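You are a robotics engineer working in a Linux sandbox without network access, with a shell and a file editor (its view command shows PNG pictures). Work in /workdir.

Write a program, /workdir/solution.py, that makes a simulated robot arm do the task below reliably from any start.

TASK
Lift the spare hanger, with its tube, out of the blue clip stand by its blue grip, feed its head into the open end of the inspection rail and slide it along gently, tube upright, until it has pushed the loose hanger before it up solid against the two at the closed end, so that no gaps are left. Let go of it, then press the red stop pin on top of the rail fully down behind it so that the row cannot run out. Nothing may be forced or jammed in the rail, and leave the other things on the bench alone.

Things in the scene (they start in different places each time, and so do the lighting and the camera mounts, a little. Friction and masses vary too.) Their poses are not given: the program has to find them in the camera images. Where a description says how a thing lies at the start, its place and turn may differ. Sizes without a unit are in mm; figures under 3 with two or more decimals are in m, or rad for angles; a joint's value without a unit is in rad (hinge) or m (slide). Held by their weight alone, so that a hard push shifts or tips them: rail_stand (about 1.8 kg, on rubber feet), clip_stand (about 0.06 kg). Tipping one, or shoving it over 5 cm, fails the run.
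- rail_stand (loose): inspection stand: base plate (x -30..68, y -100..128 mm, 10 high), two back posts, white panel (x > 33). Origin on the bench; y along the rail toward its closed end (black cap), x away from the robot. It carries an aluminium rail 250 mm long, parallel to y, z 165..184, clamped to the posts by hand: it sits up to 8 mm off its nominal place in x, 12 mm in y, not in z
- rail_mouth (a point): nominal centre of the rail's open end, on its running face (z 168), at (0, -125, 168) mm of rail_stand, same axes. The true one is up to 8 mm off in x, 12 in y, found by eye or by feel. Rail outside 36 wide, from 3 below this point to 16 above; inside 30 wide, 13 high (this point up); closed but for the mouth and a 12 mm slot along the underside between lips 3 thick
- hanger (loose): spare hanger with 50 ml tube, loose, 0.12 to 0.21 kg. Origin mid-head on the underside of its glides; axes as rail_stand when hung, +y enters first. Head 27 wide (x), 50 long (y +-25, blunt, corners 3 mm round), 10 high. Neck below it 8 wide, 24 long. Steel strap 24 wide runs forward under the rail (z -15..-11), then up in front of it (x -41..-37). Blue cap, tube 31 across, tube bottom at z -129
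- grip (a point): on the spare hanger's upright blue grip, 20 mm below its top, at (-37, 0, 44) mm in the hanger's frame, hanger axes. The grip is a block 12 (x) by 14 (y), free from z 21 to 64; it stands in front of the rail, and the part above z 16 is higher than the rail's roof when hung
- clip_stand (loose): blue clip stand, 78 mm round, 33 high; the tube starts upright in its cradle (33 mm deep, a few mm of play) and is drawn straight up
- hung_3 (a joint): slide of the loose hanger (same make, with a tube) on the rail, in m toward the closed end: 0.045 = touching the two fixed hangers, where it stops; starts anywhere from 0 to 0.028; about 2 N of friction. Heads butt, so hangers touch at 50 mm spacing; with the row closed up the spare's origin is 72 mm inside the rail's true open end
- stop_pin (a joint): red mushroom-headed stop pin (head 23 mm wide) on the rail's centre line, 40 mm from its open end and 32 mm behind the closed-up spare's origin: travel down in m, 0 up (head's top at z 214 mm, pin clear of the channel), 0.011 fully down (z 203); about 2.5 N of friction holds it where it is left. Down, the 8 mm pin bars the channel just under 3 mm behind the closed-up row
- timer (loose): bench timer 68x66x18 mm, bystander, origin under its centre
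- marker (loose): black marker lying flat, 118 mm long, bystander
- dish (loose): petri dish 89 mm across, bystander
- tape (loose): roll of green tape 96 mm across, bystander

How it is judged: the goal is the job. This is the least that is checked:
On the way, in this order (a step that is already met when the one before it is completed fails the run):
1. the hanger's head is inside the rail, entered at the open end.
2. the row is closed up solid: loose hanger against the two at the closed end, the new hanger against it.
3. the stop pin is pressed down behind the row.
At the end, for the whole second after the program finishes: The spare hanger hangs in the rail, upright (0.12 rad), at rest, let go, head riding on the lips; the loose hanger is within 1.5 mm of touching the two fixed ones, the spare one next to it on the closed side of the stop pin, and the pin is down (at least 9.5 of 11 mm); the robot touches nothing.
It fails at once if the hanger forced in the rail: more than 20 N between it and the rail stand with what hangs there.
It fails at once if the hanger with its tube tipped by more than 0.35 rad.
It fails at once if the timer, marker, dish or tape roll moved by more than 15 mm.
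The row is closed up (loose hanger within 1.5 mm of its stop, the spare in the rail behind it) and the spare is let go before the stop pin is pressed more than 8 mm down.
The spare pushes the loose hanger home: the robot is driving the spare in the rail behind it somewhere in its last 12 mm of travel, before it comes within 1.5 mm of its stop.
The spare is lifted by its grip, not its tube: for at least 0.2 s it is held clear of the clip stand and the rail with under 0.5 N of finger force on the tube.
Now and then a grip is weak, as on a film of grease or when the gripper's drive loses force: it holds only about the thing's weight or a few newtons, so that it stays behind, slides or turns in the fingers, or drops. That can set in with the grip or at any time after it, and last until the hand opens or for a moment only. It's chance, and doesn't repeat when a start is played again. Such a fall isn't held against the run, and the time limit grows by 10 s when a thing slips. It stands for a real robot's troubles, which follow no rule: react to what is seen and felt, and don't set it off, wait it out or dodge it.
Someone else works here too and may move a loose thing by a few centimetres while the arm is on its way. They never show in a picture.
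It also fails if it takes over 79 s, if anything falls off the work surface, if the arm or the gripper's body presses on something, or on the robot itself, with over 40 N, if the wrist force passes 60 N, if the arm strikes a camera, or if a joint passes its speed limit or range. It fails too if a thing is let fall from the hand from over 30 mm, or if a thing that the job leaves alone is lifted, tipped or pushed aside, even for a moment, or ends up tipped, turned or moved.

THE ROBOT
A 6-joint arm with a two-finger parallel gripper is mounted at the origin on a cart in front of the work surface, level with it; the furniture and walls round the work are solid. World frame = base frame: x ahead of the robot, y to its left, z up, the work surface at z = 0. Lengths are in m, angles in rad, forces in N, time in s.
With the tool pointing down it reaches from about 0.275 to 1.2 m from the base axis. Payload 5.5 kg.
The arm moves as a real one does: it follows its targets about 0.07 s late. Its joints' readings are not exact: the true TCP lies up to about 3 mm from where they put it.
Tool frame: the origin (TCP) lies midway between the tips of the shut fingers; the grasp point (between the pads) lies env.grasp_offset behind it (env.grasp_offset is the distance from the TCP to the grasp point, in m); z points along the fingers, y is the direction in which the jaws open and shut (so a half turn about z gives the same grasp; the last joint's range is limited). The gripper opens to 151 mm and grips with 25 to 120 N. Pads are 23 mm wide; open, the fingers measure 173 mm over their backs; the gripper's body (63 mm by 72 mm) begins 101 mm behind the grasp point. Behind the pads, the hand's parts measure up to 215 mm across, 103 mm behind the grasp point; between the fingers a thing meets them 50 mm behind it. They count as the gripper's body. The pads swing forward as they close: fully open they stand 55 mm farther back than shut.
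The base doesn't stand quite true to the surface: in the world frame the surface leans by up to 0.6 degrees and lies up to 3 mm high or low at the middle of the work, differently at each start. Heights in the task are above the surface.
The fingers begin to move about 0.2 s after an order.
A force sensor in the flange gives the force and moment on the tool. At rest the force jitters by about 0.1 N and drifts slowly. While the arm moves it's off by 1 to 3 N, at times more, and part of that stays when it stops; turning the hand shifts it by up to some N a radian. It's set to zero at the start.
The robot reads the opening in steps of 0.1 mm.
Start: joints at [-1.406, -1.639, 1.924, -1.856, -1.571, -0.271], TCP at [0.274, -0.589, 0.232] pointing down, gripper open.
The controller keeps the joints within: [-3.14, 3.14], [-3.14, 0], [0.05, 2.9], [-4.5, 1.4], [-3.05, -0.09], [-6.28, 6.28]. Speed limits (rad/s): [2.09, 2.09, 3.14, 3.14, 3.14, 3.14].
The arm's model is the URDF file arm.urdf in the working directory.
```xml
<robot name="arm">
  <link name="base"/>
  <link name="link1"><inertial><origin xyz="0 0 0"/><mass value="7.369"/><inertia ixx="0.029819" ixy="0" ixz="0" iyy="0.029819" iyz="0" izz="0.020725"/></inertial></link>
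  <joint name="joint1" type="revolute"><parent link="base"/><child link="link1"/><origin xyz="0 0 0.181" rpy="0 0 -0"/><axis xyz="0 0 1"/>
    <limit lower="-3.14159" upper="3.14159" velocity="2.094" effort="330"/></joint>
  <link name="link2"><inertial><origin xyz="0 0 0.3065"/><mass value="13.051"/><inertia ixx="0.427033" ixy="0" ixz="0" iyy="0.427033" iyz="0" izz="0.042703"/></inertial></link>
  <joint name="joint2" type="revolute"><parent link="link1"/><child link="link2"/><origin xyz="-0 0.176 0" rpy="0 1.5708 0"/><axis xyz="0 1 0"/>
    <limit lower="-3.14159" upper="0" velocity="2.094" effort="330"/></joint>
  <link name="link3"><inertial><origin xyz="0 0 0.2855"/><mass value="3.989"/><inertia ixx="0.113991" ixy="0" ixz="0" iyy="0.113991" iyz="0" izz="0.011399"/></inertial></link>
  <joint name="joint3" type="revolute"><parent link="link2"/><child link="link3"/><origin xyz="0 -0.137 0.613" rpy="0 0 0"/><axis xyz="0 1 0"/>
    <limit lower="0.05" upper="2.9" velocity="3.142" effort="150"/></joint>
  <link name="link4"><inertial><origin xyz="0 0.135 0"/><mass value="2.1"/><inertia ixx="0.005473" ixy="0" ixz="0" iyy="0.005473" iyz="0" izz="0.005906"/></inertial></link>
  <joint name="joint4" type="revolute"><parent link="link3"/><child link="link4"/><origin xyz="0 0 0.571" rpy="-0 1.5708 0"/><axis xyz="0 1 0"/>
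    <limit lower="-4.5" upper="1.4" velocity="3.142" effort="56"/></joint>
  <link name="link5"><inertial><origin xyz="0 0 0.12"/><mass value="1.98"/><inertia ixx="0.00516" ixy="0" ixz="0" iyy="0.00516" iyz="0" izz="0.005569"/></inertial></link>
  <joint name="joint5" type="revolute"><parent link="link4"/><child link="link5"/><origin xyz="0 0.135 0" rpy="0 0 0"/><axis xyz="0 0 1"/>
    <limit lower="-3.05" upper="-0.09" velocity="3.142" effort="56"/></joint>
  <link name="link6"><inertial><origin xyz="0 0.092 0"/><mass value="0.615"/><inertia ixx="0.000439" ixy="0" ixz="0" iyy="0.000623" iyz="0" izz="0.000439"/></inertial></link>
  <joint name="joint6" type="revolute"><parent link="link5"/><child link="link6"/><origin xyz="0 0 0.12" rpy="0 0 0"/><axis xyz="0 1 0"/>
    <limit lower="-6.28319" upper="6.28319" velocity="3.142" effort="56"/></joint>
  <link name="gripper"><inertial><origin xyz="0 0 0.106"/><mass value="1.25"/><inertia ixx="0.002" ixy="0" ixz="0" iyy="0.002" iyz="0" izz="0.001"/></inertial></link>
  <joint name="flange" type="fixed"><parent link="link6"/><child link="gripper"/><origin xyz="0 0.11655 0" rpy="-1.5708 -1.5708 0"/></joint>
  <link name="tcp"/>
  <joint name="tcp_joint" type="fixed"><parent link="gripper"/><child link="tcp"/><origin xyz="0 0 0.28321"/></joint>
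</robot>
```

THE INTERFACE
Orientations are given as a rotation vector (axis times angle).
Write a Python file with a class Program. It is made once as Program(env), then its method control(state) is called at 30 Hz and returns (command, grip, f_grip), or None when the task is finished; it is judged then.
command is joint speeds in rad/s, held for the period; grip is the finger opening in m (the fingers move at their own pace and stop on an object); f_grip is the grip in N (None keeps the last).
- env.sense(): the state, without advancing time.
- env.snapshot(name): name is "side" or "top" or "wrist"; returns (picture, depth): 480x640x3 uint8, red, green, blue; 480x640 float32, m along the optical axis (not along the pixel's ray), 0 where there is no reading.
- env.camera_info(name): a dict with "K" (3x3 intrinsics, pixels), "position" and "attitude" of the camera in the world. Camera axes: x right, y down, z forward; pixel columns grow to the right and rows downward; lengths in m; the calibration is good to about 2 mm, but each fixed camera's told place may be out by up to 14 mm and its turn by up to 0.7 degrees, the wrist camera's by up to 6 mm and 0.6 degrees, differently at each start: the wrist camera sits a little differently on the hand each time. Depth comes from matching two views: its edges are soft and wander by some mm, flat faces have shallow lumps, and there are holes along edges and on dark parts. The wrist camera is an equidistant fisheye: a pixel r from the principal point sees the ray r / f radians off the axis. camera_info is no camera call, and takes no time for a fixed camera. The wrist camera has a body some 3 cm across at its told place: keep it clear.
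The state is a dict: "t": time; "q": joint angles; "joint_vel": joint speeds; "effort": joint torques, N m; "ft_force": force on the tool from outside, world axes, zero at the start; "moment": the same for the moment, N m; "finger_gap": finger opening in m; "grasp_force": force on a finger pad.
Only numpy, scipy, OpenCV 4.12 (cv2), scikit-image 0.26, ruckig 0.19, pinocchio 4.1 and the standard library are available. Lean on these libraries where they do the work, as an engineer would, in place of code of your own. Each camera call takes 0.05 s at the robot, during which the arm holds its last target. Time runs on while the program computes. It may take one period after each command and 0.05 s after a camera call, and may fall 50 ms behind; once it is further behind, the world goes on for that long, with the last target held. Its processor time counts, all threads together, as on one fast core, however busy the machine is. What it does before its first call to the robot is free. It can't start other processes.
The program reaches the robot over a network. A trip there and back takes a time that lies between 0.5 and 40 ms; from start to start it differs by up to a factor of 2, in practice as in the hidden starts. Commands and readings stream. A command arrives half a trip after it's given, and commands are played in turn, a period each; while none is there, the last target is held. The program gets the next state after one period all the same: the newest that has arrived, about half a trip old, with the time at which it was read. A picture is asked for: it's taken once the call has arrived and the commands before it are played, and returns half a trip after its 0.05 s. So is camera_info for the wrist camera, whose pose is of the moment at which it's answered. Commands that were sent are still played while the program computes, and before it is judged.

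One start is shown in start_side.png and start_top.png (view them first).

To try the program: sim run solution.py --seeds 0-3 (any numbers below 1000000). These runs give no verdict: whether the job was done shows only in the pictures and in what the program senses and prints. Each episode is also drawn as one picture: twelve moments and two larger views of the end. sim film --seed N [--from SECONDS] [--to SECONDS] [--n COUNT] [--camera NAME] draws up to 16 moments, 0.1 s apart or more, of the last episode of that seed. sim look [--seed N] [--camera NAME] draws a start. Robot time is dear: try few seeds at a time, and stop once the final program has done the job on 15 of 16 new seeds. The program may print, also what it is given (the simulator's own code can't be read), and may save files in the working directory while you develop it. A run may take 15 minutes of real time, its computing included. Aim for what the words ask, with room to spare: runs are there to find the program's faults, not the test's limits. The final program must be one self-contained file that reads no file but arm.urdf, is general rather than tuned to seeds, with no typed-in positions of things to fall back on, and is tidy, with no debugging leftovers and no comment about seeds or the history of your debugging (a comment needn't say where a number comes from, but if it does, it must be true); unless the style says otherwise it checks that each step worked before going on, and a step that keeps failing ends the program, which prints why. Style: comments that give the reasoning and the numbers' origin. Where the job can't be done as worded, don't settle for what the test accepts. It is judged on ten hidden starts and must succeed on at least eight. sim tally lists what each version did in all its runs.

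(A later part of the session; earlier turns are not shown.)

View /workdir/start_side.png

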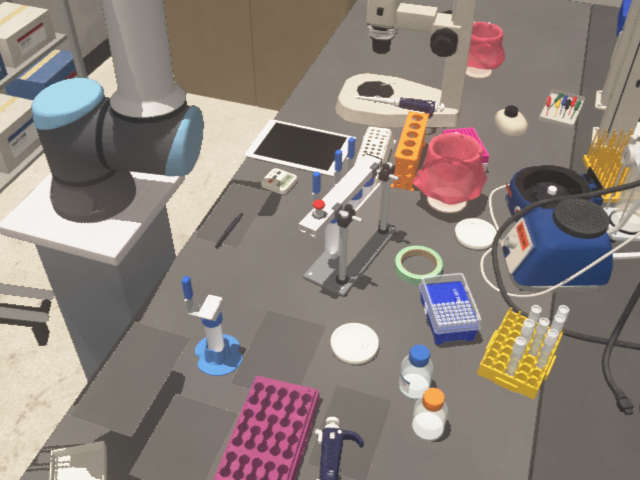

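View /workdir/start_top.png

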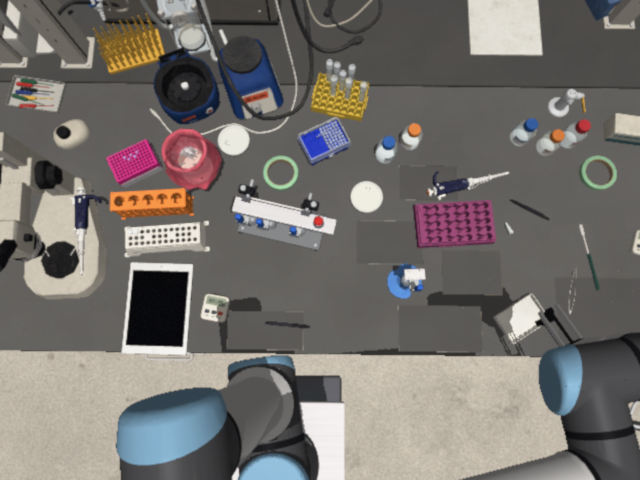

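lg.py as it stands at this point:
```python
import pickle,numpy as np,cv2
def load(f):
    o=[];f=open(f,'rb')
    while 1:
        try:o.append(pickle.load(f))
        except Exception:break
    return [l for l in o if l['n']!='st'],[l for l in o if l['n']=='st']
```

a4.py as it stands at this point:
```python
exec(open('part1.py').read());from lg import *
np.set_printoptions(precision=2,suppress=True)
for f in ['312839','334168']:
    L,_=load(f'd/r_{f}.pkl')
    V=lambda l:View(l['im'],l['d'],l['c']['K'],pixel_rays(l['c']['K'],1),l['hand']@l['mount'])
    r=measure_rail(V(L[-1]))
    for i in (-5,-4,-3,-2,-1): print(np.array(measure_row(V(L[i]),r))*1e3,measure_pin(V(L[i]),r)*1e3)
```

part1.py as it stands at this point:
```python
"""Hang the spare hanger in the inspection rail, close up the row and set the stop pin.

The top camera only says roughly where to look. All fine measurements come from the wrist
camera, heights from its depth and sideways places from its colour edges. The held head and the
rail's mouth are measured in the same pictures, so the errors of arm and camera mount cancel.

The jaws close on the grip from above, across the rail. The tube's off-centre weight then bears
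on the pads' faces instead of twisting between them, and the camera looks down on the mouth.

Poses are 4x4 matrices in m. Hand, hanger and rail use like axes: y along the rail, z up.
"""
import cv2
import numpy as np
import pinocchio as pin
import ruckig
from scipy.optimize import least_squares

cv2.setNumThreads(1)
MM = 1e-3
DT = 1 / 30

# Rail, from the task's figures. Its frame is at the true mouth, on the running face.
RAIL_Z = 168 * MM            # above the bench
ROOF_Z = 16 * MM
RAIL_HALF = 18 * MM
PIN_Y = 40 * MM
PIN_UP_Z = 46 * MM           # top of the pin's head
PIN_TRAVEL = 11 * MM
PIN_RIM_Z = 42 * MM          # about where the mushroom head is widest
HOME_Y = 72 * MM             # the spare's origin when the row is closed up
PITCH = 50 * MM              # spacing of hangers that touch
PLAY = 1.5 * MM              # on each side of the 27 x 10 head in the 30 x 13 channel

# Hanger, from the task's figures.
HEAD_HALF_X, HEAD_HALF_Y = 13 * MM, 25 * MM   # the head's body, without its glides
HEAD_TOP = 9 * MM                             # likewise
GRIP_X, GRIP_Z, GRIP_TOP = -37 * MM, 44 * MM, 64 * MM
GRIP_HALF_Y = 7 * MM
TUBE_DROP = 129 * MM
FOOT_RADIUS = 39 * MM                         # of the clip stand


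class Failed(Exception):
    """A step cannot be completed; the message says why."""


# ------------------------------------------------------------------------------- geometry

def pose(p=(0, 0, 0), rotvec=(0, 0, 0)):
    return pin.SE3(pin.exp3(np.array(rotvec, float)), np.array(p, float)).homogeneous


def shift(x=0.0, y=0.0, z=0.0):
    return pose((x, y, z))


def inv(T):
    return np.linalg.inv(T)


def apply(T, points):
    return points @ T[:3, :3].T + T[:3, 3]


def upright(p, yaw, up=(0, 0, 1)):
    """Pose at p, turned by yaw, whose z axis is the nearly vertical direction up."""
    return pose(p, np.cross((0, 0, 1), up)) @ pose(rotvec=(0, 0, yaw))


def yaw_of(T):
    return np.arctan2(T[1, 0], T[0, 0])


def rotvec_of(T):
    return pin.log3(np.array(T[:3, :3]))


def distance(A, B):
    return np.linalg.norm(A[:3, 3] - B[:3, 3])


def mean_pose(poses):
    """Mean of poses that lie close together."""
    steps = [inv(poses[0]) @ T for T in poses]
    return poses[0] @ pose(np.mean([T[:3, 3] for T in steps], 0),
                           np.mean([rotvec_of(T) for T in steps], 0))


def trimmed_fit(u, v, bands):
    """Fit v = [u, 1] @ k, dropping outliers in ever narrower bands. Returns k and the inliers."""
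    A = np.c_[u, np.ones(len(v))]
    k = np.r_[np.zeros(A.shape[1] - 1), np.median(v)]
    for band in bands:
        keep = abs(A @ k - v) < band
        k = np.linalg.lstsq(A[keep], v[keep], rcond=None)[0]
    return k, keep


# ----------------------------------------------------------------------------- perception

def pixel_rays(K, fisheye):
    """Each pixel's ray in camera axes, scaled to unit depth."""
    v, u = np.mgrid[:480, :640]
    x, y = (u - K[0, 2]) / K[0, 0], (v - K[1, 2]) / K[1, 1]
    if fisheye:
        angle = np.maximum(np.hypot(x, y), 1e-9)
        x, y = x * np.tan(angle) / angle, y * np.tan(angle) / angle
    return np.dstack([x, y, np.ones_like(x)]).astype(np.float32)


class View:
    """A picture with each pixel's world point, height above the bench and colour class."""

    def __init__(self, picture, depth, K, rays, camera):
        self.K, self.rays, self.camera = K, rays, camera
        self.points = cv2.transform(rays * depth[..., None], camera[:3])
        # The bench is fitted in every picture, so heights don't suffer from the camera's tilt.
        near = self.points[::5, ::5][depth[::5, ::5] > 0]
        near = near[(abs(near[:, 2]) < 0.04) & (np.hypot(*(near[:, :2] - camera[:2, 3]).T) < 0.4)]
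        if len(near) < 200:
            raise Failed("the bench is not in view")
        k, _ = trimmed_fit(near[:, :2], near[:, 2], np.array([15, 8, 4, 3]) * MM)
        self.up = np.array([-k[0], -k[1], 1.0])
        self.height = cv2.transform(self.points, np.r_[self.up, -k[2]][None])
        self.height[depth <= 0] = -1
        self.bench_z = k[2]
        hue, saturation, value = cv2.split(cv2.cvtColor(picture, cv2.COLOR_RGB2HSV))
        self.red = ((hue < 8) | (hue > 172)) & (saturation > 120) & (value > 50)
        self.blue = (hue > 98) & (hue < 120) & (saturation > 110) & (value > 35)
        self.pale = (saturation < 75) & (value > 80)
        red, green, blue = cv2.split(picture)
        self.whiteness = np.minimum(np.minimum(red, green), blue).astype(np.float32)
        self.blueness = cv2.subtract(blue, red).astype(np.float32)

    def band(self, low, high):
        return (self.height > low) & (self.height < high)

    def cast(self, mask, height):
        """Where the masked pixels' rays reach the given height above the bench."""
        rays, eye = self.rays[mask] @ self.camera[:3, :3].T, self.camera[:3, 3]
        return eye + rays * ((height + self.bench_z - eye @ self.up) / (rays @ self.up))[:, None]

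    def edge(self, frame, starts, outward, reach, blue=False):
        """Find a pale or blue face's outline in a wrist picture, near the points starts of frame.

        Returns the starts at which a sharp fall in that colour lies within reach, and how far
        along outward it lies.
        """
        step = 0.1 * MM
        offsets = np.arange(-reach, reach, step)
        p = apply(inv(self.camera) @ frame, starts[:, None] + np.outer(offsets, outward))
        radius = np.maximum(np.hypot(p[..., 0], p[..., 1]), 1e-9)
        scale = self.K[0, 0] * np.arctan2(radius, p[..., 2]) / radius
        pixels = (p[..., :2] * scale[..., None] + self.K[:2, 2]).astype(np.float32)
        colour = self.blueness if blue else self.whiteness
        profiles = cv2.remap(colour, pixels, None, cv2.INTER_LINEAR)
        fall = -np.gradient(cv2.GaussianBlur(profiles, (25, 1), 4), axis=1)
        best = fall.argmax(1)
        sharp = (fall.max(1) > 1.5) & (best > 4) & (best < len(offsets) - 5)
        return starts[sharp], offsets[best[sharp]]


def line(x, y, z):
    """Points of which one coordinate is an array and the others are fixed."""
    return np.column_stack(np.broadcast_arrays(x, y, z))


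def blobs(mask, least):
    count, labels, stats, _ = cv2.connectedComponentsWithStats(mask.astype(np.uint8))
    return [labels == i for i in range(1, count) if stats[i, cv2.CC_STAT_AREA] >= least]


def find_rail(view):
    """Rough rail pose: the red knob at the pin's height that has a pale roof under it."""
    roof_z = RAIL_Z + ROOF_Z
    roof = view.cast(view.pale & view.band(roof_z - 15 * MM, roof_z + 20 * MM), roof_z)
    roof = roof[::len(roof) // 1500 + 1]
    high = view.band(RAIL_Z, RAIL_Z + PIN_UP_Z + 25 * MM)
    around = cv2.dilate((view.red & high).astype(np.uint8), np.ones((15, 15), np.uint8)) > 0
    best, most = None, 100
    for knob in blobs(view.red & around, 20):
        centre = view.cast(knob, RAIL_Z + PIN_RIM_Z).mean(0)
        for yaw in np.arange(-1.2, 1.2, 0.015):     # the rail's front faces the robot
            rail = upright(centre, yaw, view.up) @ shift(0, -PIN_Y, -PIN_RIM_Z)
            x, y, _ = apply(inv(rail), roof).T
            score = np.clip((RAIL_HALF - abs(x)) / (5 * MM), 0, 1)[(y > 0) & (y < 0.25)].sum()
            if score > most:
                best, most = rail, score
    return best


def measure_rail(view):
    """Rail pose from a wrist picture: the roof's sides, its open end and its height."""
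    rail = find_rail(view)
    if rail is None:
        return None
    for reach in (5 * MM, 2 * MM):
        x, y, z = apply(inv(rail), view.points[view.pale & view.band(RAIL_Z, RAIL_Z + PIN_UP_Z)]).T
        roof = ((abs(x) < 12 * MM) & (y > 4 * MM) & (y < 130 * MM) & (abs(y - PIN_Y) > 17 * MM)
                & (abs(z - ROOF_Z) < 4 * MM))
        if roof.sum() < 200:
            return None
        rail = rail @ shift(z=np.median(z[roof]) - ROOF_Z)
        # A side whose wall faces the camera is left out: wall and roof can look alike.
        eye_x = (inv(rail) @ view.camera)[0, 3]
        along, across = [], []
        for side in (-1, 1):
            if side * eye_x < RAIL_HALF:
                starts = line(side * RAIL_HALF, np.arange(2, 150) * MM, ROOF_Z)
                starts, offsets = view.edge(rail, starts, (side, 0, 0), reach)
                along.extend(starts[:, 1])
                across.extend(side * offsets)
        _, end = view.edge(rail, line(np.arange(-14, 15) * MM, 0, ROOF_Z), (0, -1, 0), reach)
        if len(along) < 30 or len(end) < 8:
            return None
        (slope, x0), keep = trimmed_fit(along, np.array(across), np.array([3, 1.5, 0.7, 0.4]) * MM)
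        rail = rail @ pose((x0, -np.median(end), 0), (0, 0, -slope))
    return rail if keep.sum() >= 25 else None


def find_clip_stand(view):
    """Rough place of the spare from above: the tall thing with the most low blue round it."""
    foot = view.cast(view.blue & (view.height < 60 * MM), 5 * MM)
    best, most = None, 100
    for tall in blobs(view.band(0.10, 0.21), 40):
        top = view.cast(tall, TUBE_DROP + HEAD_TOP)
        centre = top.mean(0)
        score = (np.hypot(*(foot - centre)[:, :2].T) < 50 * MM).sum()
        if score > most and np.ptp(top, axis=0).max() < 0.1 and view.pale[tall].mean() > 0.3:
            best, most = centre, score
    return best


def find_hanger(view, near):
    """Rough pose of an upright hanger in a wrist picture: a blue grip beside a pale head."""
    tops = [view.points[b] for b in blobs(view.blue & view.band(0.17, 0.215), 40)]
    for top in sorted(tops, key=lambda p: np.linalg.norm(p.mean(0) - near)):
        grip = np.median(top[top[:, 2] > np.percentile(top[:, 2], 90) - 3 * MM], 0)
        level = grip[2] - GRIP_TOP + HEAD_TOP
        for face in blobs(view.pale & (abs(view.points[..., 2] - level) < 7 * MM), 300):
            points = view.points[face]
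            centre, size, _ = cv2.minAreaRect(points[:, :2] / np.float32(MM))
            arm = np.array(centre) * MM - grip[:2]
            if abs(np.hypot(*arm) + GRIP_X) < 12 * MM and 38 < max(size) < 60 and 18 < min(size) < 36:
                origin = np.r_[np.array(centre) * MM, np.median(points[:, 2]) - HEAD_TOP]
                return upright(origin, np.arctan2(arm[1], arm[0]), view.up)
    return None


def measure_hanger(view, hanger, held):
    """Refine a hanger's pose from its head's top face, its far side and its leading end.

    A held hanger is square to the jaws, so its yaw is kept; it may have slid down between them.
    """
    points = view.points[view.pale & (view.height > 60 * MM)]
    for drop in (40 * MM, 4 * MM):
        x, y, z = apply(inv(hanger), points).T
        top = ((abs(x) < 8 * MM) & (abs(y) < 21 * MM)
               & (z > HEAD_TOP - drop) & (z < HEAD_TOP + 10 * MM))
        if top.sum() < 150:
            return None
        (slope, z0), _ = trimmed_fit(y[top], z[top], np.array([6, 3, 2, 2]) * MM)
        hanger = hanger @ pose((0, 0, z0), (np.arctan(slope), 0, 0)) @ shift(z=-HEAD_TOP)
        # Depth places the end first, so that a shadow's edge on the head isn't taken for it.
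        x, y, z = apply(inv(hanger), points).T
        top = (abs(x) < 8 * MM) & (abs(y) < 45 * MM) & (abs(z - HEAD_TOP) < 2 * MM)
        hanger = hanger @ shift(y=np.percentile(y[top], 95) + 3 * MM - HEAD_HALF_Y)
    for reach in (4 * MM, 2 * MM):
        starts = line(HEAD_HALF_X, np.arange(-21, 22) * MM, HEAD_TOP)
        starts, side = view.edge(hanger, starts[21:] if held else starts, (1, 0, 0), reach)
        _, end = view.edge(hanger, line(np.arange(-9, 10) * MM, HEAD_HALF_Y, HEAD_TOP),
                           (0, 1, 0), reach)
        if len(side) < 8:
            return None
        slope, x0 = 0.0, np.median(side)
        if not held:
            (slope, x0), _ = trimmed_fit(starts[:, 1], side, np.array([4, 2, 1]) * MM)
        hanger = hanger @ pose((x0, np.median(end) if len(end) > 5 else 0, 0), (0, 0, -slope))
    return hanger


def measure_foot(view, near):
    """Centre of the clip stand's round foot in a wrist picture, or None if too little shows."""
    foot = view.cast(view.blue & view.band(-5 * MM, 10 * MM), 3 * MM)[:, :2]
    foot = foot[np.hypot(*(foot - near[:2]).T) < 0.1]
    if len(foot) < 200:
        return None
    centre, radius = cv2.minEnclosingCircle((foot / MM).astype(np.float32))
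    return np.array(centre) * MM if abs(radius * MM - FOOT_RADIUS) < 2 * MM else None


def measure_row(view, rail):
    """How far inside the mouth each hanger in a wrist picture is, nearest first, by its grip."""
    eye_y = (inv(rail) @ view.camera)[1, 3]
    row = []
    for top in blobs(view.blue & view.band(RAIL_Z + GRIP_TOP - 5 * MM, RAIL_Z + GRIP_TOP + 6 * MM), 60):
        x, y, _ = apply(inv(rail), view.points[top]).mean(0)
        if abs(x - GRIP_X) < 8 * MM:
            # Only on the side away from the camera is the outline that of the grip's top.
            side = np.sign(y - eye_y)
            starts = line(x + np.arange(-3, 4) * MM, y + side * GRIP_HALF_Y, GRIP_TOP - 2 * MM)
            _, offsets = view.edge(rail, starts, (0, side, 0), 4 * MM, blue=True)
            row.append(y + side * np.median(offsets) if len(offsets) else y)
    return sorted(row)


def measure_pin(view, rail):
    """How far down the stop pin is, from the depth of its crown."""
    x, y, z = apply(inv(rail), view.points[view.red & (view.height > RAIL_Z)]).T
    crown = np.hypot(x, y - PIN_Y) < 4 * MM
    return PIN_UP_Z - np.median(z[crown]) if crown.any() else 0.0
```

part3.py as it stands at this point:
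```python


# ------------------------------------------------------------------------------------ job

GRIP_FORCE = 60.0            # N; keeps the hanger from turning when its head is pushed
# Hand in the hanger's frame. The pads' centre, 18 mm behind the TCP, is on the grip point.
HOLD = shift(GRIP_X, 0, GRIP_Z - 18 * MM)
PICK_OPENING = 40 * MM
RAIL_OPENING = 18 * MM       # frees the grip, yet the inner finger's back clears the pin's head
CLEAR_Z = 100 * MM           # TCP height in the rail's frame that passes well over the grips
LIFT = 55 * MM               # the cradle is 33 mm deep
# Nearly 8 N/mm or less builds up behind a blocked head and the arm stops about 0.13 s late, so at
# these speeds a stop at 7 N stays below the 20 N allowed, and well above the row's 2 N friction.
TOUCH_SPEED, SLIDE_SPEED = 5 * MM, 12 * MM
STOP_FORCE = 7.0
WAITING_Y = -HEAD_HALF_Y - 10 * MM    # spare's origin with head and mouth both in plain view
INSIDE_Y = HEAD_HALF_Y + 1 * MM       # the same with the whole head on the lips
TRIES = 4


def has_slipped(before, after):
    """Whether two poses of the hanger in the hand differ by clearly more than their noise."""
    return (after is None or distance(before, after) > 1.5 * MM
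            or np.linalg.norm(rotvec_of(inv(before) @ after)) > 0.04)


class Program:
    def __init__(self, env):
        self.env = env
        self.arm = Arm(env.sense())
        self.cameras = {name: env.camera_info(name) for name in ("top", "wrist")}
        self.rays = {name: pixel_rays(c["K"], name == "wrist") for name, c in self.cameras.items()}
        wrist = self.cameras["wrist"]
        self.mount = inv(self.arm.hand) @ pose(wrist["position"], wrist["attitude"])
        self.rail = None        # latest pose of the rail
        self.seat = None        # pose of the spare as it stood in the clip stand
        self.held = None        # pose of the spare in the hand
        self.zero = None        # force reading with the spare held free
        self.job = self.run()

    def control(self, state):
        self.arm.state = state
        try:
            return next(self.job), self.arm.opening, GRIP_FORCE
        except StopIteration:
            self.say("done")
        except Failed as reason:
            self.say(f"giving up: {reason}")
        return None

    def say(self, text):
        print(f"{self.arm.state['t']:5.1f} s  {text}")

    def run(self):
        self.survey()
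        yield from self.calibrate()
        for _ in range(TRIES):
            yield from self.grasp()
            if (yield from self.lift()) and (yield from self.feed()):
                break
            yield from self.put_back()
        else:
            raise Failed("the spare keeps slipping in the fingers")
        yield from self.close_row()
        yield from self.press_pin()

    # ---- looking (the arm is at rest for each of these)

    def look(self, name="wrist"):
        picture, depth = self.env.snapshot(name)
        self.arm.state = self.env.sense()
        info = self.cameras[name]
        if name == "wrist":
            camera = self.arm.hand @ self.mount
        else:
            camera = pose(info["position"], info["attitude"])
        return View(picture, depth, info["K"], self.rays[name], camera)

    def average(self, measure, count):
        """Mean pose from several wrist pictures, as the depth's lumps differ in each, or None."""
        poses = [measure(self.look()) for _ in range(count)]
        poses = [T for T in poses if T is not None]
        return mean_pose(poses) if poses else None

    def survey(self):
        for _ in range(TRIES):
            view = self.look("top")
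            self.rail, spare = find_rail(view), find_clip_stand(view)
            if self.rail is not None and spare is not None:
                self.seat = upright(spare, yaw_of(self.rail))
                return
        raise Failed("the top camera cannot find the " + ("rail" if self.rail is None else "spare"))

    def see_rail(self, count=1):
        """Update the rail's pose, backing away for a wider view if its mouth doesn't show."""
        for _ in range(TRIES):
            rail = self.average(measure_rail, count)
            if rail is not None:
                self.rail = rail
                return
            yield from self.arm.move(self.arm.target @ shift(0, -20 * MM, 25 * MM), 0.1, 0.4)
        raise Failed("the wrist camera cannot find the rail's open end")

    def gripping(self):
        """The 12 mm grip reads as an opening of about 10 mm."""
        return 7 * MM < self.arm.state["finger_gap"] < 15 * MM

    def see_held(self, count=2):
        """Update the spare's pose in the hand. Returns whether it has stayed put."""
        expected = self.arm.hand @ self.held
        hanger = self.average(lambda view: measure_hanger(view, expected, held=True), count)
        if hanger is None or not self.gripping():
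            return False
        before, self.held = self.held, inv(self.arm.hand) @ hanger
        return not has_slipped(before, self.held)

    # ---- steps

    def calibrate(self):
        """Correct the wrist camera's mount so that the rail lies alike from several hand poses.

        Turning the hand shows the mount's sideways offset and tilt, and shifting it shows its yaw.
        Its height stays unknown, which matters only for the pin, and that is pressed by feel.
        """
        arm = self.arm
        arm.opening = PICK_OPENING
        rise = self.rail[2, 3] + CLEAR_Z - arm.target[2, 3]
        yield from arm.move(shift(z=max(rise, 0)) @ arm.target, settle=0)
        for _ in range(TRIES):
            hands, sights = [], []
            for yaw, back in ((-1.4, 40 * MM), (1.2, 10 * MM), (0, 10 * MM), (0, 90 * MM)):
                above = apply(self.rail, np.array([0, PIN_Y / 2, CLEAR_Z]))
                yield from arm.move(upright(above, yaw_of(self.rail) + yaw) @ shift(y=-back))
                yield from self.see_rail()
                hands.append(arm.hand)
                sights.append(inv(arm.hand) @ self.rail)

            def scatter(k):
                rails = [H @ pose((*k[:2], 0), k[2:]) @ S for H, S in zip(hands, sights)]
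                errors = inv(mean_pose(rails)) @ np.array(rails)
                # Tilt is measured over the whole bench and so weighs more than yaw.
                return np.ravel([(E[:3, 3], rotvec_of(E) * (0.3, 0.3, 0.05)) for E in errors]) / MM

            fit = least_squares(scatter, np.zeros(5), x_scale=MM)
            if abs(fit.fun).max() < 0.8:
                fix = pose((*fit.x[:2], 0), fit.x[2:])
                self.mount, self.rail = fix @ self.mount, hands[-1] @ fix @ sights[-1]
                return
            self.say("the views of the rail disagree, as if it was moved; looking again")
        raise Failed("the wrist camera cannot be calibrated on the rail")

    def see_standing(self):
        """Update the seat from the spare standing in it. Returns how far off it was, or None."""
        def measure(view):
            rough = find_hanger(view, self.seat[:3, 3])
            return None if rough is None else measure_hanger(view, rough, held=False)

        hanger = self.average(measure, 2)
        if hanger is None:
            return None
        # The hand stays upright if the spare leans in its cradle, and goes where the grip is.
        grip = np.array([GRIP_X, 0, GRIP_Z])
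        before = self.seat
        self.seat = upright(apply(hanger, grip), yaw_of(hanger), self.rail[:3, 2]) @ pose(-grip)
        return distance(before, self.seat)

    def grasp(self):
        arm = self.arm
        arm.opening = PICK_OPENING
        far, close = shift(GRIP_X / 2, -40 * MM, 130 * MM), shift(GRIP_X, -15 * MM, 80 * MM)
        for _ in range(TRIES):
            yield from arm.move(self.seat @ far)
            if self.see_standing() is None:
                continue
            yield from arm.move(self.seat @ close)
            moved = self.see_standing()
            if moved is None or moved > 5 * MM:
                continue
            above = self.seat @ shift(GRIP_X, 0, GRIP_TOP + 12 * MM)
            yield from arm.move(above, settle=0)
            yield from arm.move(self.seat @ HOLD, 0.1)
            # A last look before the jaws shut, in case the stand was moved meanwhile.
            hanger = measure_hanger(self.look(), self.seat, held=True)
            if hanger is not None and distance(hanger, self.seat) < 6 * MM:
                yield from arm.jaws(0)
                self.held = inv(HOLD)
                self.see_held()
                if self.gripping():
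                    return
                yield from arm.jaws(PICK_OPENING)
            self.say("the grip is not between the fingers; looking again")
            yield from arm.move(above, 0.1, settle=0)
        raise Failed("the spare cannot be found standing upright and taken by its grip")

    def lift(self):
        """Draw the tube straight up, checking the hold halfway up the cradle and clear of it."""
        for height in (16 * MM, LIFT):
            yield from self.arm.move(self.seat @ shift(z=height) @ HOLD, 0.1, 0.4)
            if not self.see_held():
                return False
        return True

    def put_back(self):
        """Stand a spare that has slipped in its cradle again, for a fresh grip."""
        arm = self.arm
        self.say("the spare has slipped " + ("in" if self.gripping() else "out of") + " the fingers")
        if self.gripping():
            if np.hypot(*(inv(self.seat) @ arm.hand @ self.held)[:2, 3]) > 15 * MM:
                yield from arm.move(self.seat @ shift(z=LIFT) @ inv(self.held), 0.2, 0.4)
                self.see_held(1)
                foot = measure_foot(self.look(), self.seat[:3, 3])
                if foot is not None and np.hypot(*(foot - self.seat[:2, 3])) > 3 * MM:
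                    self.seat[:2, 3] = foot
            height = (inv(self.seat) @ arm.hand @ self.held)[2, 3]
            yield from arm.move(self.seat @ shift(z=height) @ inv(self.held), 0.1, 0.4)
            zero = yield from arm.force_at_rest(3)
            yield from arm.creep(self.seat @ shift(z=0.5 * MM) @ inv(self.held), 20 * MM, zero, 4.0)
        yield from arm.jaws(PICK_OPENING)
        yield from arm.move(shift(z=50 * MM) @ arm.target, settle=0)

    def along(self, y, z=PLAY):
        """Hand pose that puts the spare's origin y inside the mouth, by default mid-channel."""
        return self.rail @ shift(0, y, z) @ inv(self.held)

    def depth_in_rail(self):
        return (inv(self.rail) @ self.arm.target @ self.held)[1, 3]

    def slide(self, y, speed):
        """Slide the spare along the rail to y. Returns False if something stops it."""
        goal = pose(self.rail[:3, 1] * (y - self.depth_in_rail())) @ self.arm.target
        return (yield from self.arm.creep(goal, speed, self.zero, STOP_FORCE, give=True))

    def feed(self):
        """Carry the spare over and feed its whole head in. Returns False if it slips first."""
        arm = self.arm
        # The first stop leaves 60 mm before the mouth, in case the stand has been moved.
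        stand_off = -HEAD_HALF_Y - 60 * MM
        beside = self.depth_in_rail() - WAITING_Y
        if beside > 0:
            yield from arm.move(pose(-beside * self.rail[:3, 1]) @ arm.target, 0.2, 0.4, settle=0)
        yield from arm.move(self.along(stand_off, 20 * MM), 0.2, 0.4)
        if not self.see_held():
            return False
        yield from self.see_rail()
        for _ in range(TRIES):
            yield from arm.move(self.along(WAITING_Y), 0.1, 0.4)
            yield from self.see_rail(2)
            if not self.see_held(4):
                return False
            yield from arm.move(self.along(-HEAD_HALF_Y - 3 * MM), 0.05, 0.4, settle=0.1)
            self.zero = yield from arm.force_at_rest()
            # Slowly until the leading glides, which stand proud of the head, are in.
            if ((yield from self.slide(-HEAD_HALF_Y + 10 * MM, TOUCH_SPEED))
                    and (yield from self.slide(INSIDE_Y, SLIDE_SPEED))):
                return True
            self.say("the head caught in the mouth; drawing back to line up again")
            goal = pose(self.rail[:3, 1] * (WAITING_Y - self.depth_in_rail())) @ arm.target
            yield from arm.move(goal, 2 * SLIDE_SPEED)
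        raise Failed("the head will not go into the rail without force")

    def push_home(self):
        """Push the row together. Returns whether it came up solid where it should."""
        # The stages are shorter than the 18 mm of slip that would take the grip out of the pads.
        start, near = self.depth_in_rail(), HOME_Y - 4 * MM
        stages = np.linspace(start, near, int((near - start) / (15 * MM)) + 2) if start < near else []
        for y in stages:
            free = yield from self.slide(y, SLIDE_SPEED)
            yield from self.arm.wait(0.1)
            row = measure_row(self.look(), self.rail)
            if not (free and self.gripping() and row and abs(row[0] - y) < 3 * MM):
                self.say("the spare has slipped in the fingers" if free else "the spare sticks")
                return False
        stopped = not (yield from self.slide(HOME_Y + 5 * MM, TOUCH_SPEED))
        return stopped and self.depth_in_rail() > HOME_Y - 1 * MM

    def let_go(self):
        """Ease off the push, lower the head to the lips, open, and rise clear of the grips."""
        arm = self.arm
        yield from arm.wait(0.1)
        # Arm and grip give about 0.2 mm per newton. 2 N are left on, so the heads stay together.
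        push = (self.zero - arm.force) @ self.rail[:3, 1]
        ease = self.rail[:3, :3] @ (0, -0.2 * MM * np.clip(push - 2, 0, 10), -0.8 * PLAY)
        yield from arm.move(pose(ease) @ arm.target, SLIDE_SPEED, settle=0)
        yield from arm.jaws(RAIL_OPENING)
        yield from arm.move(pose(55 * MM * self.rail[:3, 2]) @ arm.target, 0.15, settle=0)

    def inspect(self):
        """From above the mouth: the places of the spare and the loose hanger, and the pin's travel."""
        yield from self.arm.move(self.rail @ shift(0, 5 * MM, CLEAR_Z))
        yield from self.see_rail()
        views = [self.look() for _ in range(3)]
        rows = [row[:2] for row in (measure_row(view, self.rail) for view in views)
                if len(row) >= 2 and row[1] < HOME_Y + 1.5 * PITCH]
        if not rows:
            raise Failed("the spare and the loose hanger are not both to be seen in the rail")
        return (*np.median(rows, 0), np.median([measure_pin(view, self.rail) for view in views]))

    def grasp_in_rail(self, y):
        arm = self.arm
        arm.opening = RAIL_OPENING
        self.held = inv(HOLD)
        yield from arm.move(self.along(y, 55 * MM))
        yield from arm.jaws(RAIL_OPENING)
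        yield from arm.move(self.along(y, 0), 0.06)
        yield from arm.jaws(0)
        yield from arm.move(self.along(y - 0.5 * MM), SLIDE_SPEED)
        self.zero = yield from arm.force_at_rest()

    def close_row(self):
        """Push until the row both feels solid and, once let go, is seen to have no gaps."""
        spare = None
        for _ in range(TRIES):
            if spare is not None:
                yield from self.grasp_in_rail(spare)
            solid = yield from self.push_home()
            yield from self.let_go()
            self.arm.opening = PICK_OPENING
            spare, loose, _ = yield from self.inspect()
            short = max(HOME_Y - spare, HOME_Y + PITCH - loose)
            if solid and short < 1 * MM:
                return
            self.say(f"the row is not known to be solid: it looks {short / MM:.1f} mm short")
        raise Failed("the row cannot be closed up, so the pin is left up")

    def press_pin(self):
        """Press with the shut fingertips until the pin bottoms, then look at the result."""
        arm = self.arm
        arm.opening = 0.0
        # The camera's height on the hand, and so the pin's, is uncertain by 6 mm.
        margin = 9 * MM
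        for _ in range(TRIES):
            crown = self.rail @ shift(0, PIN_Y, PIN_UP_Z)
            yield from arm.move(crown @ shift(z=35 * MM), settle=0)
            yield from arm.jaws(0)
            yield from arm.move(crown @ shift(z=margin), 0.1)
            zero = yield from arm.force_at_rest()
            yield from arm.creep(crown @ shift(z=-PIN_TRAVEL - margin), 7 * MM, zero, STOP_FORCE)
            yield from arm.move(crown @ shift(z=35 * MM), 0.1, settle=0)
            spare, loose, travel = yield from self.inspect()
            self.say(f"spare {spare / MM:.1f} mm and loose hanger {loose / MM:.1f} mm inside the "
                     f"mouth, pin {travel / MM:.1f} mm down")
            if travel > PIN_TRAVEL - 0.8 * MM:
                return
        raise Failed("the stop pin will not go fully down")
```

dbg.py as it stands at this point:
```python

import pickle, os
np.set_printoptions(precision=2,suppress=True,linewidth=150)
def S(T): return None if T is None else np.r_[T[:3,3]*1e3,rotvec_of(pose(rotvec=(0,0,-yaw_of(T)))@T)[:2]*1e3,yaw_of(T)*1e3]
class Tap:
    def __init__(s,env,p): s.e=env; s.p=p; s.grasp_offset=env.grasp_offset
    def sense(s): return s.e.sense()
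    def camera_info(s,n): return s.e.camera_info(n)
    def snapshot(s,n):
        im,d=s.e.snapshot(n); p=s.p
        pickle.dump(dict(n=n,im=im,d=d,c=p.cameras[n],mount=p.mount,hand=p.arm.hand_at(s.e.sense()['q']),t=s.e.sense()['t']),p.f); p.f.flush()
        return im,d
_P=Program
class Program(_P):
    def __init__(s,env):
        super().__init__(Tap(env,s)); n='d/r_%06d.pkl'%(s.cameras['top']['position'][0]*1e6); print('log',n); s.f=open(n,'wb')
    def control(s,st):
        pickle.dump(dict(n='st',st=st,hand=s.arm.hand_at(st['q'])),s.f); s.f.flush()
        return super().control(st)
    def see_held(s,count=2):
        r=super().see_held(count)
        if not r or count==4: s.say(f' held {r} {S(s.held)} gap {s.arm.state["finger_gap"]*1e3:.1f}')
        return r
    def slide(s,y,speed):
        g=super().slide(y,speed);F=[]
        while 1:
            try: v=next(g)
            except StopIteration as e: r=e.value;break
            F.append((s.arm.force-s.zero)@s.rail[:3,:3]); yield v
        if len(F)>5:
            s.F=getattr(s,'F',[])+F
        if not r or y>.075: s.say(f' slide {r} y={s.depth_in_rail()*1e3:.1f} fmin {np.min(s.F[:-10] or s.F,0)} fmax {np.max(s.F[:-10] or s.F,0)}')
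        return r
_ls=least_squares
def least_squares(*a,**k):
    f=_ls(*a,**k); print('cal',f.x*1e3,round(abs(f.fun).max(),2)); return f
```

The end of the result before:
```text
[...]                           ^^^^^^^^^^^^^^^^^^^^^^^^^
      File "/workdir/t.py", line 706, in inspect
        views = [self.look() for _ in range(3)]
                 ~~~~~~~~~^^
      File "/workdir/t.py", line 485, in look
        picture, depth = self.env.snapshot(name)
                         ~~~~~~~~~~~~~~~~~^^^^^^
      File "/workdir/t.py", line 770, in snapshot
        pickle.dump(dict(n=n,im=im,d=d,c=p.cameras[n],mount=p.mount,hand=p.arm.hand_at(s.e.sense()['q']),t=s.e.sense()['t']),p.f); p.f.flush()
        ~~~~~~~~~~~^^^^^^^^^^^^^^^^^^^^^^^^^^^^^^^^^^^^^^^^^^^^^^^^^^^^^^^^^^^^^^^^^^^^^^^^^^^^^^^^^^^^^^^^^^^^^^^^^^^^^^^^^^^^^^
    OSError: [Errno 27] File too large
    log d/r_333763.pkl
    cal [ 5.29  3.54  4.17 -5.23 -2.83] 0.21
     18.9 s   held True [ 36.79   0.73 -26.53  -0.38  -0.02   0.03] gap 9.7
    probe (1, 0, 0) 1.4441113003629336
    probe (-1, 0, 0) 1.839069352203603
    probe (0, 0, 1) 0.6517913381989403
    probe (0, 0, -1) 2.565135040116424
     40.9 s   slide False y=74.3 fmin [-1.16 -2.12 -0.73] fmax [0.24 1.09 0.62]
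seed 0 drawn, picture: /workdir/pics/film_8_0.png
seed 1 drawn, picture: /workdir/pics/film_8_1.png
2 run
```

```bash
cd /workdir; cat > a5.py <<'E'
exec(open('part1.py').read());from lg import *
import sys
np.set_printoptions(precision=2,suppress=True)
o=[]
for f,i in [('312839',-1),('312839',-3),('334168',-1),('334168',-3),('332461',-1),('333763',-1)]:
    L,_=load(f'd/r_{f}.pkl')
    V=lambda l:View(l['im'],l['d'],l['c']['K'],pixel_rays(l['c']['K'],1),l['hand']@l['mount'])
    r=measure_rail(V(L[-1]));v=V(L[i]);print(np.array(measure_row(v,r))*1e3)
    y,x=np.mgrid[190:55:-.125,-55:-17:.125]*1e-3
    p=apply(inv(v.camera)@r,np.dstack([x,y,x*0+.062]));rr=np.hypot(p[...,0],p[...,1]);px=(p[...,:2]*(v.K[0,0]*np.arctan2(rr,p[...,2])/rr)[...,None]+v.K[:2,2]).astype('f4')
    a=cv2.remap(L[i]['im'],px,None,1)[...,::-1].copy()
    for c in (72,122,172):
        for s in(-7,7): a[int((190-c-s)*8),::4]=(0,0,255)
    o.append(a)
cv2.imwrite('m.png',np.hstack(o))
E
python3 a5.py
```

View /workdir/m.png

```text
[ 71.66 120.2  163.99]
[ 72.32 121.28 171.18 219.85]
[ 72.32 121.55 166.14]
[ 72.51 122.05 171.48 221.53]
[ 71.34 120.44 170.07]
[ 71.64 121.2  171.3 ]
```

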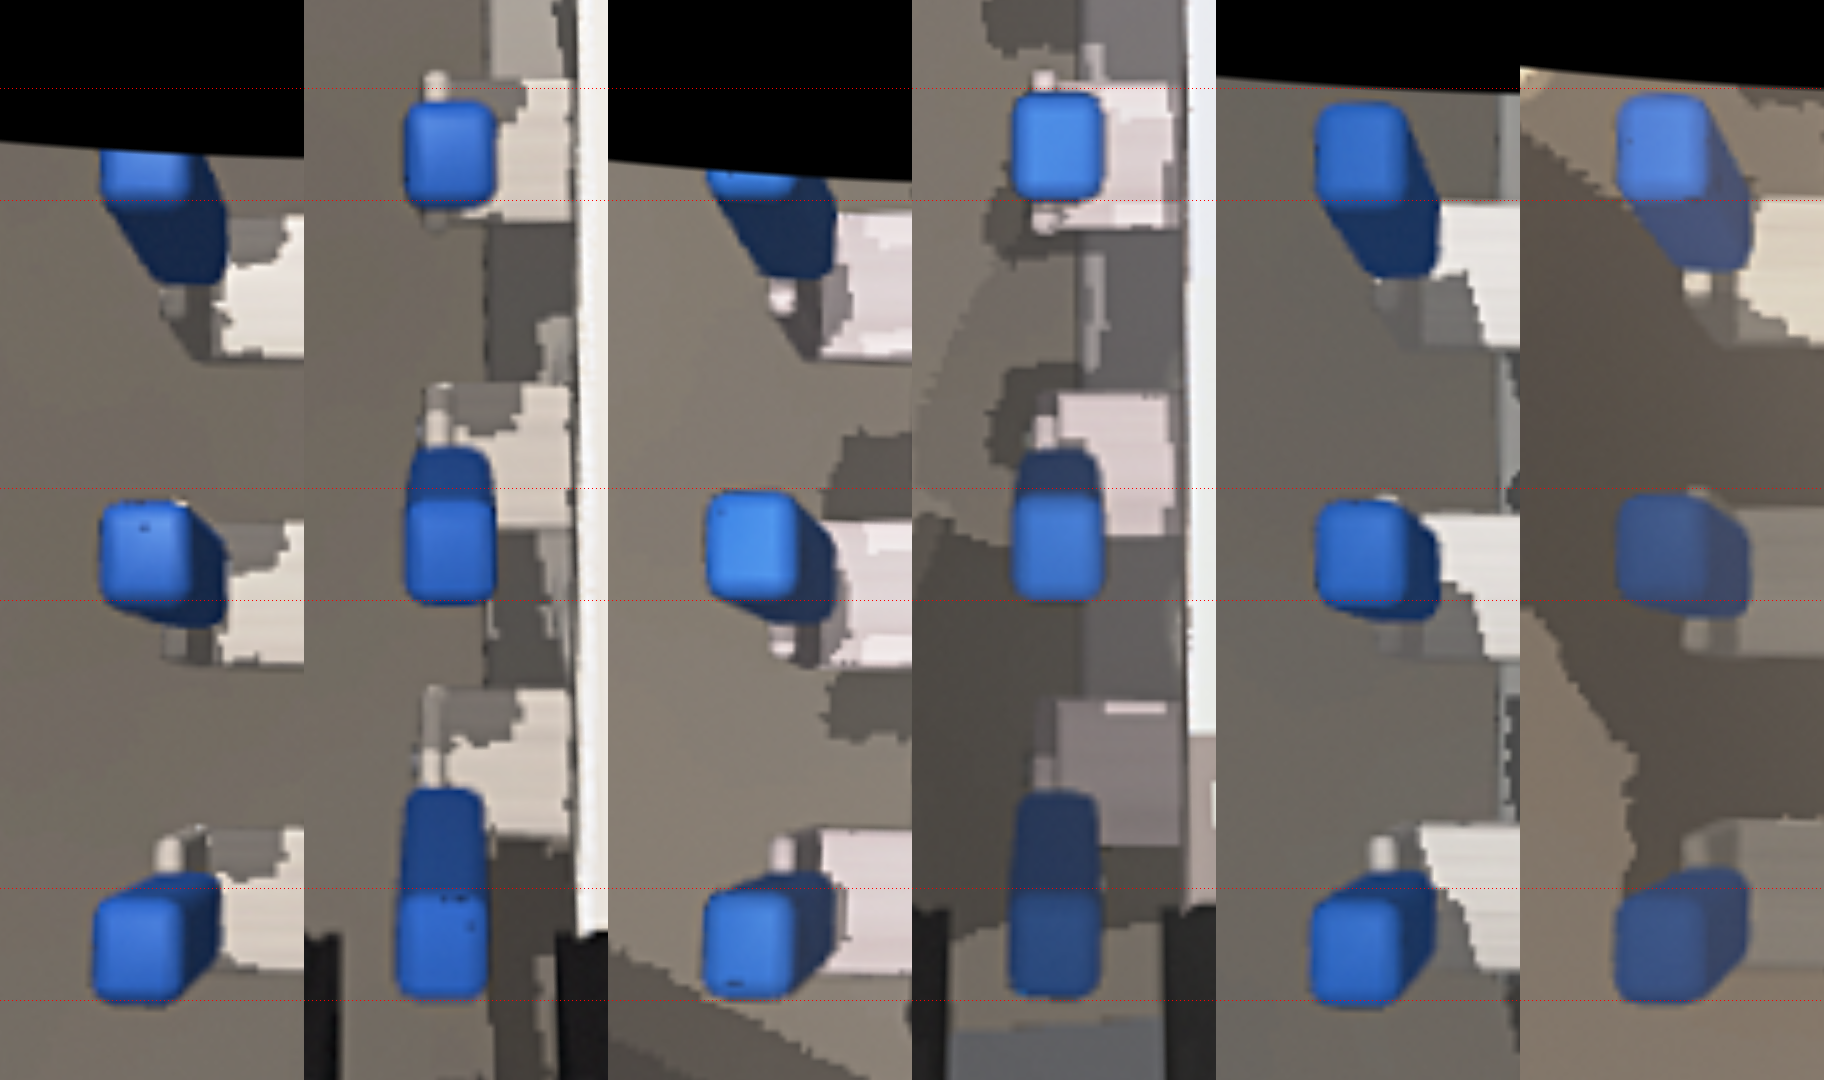

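```bash
cd /workdir; python3 - <<'E'
def sub(f,*prs):
    s=open(f).read()
    for a,b in prs:
        assert a in s,a
        s=s.replace(a,b)
    open(f,'w').write(s)
s=open('part1.py').read()
a=s[s.index('# Hanger, from'):s.index('\n\nclass Failed')]
sub('part1.py',(a,'''# Hanger and clip stand, from the task's figures.
HEAD_HALF_Y = 25 * MM
GRIP_X, GRIP_Z, GRIP_TOP = -37 * MM, 44 * MM, 64 * MM
TUBE_DROP = 129 * MM
FOOT_RADIUS = 39 * MM

# The hanger as the wrist camera sees it: the head's body lies inside its glides, and the grip's
# edges are rounded. HEAD_TOP was measured by feeling for the channel's floor and roof.
HEAD_HALF_X, HEAD_TOP = 13 * MM, 8.2 * MM
GRIP_HALF_Y = 6.55 * MM
'''))
s=open('part3.py').read()
a=s[s.index('    def inspect'):s.index('    def grasp_in_rail')]
sub('part3.py',(a,'''    def revisit_mouth(self):
        yield from self.arm.move(self.rail @ shift(z=CLEAR_Z))
        yield from self.see_rail()

    def inspect(self):
        """Look down on the row. Returns the spare's place, the widest gap and the pin's travel."""
        for _ in range(TRIES):
            yield from self.arm.move(self.rail @ shift(GRIP_X, HOME_Y - 20 * MM, CLEAR_Z))
            views = [self.look() for _ in range(3)]
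            rows = [measure_row(view, self.rail) for view in views]
            # The spare, the loose hanger and the first fixed one.
            rows = [row[:3] for row in rows if len(row) >= 3 and row[2] < HOME_Y + 2.2 * PITCH]
            if rows:
                row = np.median(rows, 0)
                travel = np.median([measure_pin(view, self.rail) for view in views])
                return row[0], np.diff(row).max() - PITCH, travel
            yield from self.revisit_mouth()
        raise Failed("the spare is not to be seen in the rail behind the others")

'''),
('''            spare, loose, _ = yield from self.inspect()
            short = max(HOME_Y - spare, HOME_Y + PITCH - loose)
            if solid and short < 1 * MM:
                return
            self.say(f"the row is not known to be solid: it looks {short / MM:.1f} mm short")
''','''            spare, gap, _ = yield from self.inspect()
            if solid and gap < GAP_SEEN:
                return
            self.say(f"the row is not solid yet (widest gap {gap / MM:.1f} mm); gripping afresh")
'''),
('''            crown = self.rail @''','''            yield from self.revisit_mouth()
            crown = self.rail @'''),
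('''            spare, loose, travel = yield from self.inspect()
            self.say(f"spare {spare / MM:.1f} mm and loose hanger {loose / MM:.1f} mm inside the "
                     f"mouth, pin {travel / MM:.1f} mm down")
''','''            spare, gap, travel = yield from self.inspect()
            self.say(f"spare {spare / MM:.1f} mm inside the mouth, widest gap {gap / MM:.1f} mm, "
                     f"pin {travel / MM:.1f} mm down")
'''),
('TRIES = 4\n','GAP_SEEN = 1 * MM                     # gaps between hangers are measured to about half of this\nTRIES = 4\n'),
('''# Nearly 8 N/mm or less builds up behind a blocked head and the arm stops about 0.13 s late, so at
# these speeds a stop at 7 N stays below the 20 N allowed, and well above the row's 2 N friction.''',
'''# About 5 N/mm build up behind a blocked head and the arm stops about 0.13 s late, so at these
# speeds a stop at 7 N ends below the 20 N allowed. It is well above the row's 2 N of friction.'''))
sub('dbg.py',("im=im,d=d,c=","im=cv2.imencode('.jpg',im,[1,97,cv2.IMWRITE_JPEG_SAMPLING_FACTOR,cv2.IMWRITE_JPEG_SAMPLING_FACTOR_444])[1],d=(np.clip(d,0,6)*1e4).astype('u2'),c="),
("        pickle.dump(dict(n=n,","        if p.f.tell()<55e6: pickle.dump(dict(n=n,"))
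sub('lg.py',("    return [l","    for l in o:\n        if l['n']!='st' and l['d'].dtype=='u2': l['im']=cv2.imdecode(l['im'],1);l['d']=(l['d']/1e4).astype('f4')\n    return [l"))
E
ls -la d; cat part1.py part2.py part3.py dbg.py > t.py; time sim run t.py --seeds 7-14
```

```text
total 309008
drwxr-xr-x 2 agent agent     4096 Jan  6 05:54 .
drwxr-xr-x 4 agent agent     4096 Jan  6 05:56 ..
-rw-r--r-- 1 agent agent  6452393 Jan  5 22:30 p0.pkl
-rw-r--r-- 1 agent agent 23664414 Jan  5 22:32 p1_5749.pkl
-rw-r--r-- 1 agent agent 23664414 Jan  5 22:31 p1_5841.pkl
-rw-r--r-- 1 agent agent 23664414 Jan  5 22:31 p1_6244.pkl
-rw-r--r-- 1 agent agent 52387712 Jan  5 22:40 r_312839.pkl
-rw-r--r-- 1 agent agent 67108864 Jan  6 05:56 r_332461.pkl
-rw-r--r-- 1 agent agent 67108864 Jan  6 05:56 r_333763.pkl
-rw-r--r-- 1 agent agent 52348015 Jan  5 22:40 r_334168.pkl
seed 7: ran (50.77 s)
  peaks (forces smoothed over 0.04 s; joint_speed as a share of its limit): {'wrist_N': 9.72, 'joint_speed': 0.47}
  printed:
    log d/r_314811.pkl
    cal [ 2.33  1.32  7.99 -1.44 -7.06] 0.45
     14.6 s   held False [ 36.53  -0.22 -29.47  -0.69  -0.21   0.  ] gap 9.4
     14.6 s  the spare has slipped in the fingers
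     26.0 s   held True [ 36.59   0.85 -26.82   1.28  -0.01   0.03] gap 9.7
     38.2 s   slide False y=74.0 fmin [-1.07 -2.74 -0.75] fmax [0.52 0.6  0.55]
     49.5 s  spare 71.1 mm inside the mouth, widest gap 0.1 mm, pin 11.8 mm down
     49.5 s  done
seed 8: ran (42.18 s)
  peaks (forces smoothed over 0.04 s; joint_speed as a share of its limit): {'wrist_N': 10.01, 'joint_speed': 0.47}
  printed:
    log d/r_306545.pkl
    cal [2.66 2.64 3.24 3.03 5.85] 0.17
     18.6 s   held True [ 36.7   -0.26 -26.44   6.08  -0.03   0.03] gap 9.7
     30.8 s   slide False y=74.2 fmin [-0.67 -2.16 -0.7 ] fmax [0.93 0.6  0.58]
     40.9 s  spare 71.6 mm inside the mouth, widest gap 0.4 mm, pin 11.2 mm down
     40.9 s  done
seed 9: ran (41.36 s, 0.1 s of it while the program computed)
  peaks (forces smoothed over 0.04 s; joint_speed as a share of its limit): {'wrist_N': 8.67, 'joint_speed': 0.47}
  printed:
    log d/r_315183.pkl
    cal [-1.56  0.5  -4.56 -0.81  1.57] 0.38
     18.0 s   held True [ 36.21  -0.16 -26.38   0.68  -0.01   0.02] gap 9.7
     30.1 s   slide False y=73.9 fmin [-0.77 -2.18 -0.51] fmax [0.72 0.84 0.75]
     40.1 s  spare 71.3 mm inside the mouth, widest gap 0.5 mm, pin 11.7 mm down
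     40.1 s  done
seed 10: ran (41.0 s, 0.17 s of it while the program computed)
  peaks (forces smoothed over 0.04 s; joint_speed as a share of its limit): {'wrist_N': 10.6, 'joint_speed': 0.47}
  printed:
    log d/r_325879.pkl
    cal [ 5.22  4.48  1.85 -8.03 -1.01] 0.17
     17.9 s   held True [ 36.66  -0.41 -26.57  -4.73  -0.     0.03] gap 9.7
     30.2 s   slide False y=74.1 fmin [-0.72 -2.1  -0.71] fmax [0.74 0.54 0.71]
     39.7 s  spare 72.0 mm inside the mouth, widest gap -0.1 mm, pin 11.2 mm down
     39.7 s  done
seed 11: ran (40.26 s)
  peaks (forces smoothed over 0.04 s; joint_speed as a share of its limit): {'wrist_N': 10.85, 'joint_speed': 0.47}
  printed:
    log d/r_293939.pkl
    cal [-1.56  6.01  3.67  5.9  -1.65] 0.29
     17.0 s   held True [ 36.9    0.6  -26.58   5.6   -0.03   0.04] gap 9.7
     29.3 s   slide False y=74.1 fmin [-1.63 -2.65 -0.25] fmax [0.36 0.68 1.61]
     39.0 s  spare 71.2 mm inside the mouth, widest gap 0.0 mm, pin 11.7 mm down
     39.0 s  done
seed 12: ran (42.58 s)
  peaks (forces smoothed over 0.04 s; joint_speed as a share of its limit): {'wrist_N': 9.84, 'joint_speed': 0.47}
  printed:
    log d/r_293787.pkl
    cal [ 1.73 -1.57  3.3  -7.22  2.16] 0.16
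     18.4 s   held True [ 36.41   0.29 -26.88   2.13  -0.01   0.03] gap 9.5
     30.7 s   slide False y=74.5 fmin [-1.17 -2.12 -1.14] fmax [0.4  0.69 0.47]
     41.3 s  spare 71.3 mm inside the mouth, widest gap 0.4 mm, pin 11.7 mm down
     41.3 s  done
seed 13: ran (43.34 s)
  peaks (forces smoothed over 0.04 s; joint_speed as a share of its limit): {'wrist_N': 9.88, 'joint_speed': 0.47}; upsets: ['rail_stand was moved 32 mm at 18.0 s']
  printed:
    log d/r_334764.pkl
    cal [-2.59  0.18 -3.88  2.25  0.45] 0.16
     18.8 s   held True [ 36.84   0.29 -26.5    3.5   -0.04   0.03] gap 9.7
     31.8 s   slide False y=74.4 fmin [-0.6  -2.26 -1.07] fmax [0.87 0.64 0.61]
     42.0 s  spare 71.3 mm inside the mouth, widest gap 0.4 mm, pin 11.5 mm down
     42.0 s  done
seed 14: ran (50.85 s)
  peaks (forces smoothed over 0.04 s; joint_speed as a share of its limit): {'wrist_N': 10.31, 'joint_speed': 0.47}
  printed:
    log d/r_294921.pkl
    cal [-0.07  3.57 -0.51 -7.16  1.91] 0.3
     15.2 s   held False [ 36.65  -0.35 -31.43   5.43  -0.01  -0.  ] gap 9.3
     15.2 s  the spare has slipped in the fingers
     27.3 s   held True [ 36.65  -0.4  -26.66   3.6   -0.01   0.02] gap 9.7
     39.6 s   slide False y=74.2 fmin [-0.4  -2.55 -0.88] fmax [1.36 0.56 0.87]
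     49.5 s  spare 71.8 mm inside the mouth, widest gap 0.9 mm, pin 11.4 mm down
     49.5 s  done
seed 7 drawn, picture: /workdir/pics/film_16_7.png
seed 8 drawn, picture: /workdir/pics/film_16_8.png
seed 9 drawn, picture: /workdir/pics/film_16_9.png
seed 10 drawn, picture: /workdir/pics/film_16_10.png
seed 11 drawn, picture: /workdir/pics/film_16_11.png
seed 12 drawn, picture: /workdir/pics/film_16_12.png
seed 13 drawn, picture: /workdir/pics/film_16_13.png
seed 14 drawn, picture: /workdir/pics/film_16_14.png
8 run

real	5m45.767s
user	0m0.044s
sys	0m0.011s
```

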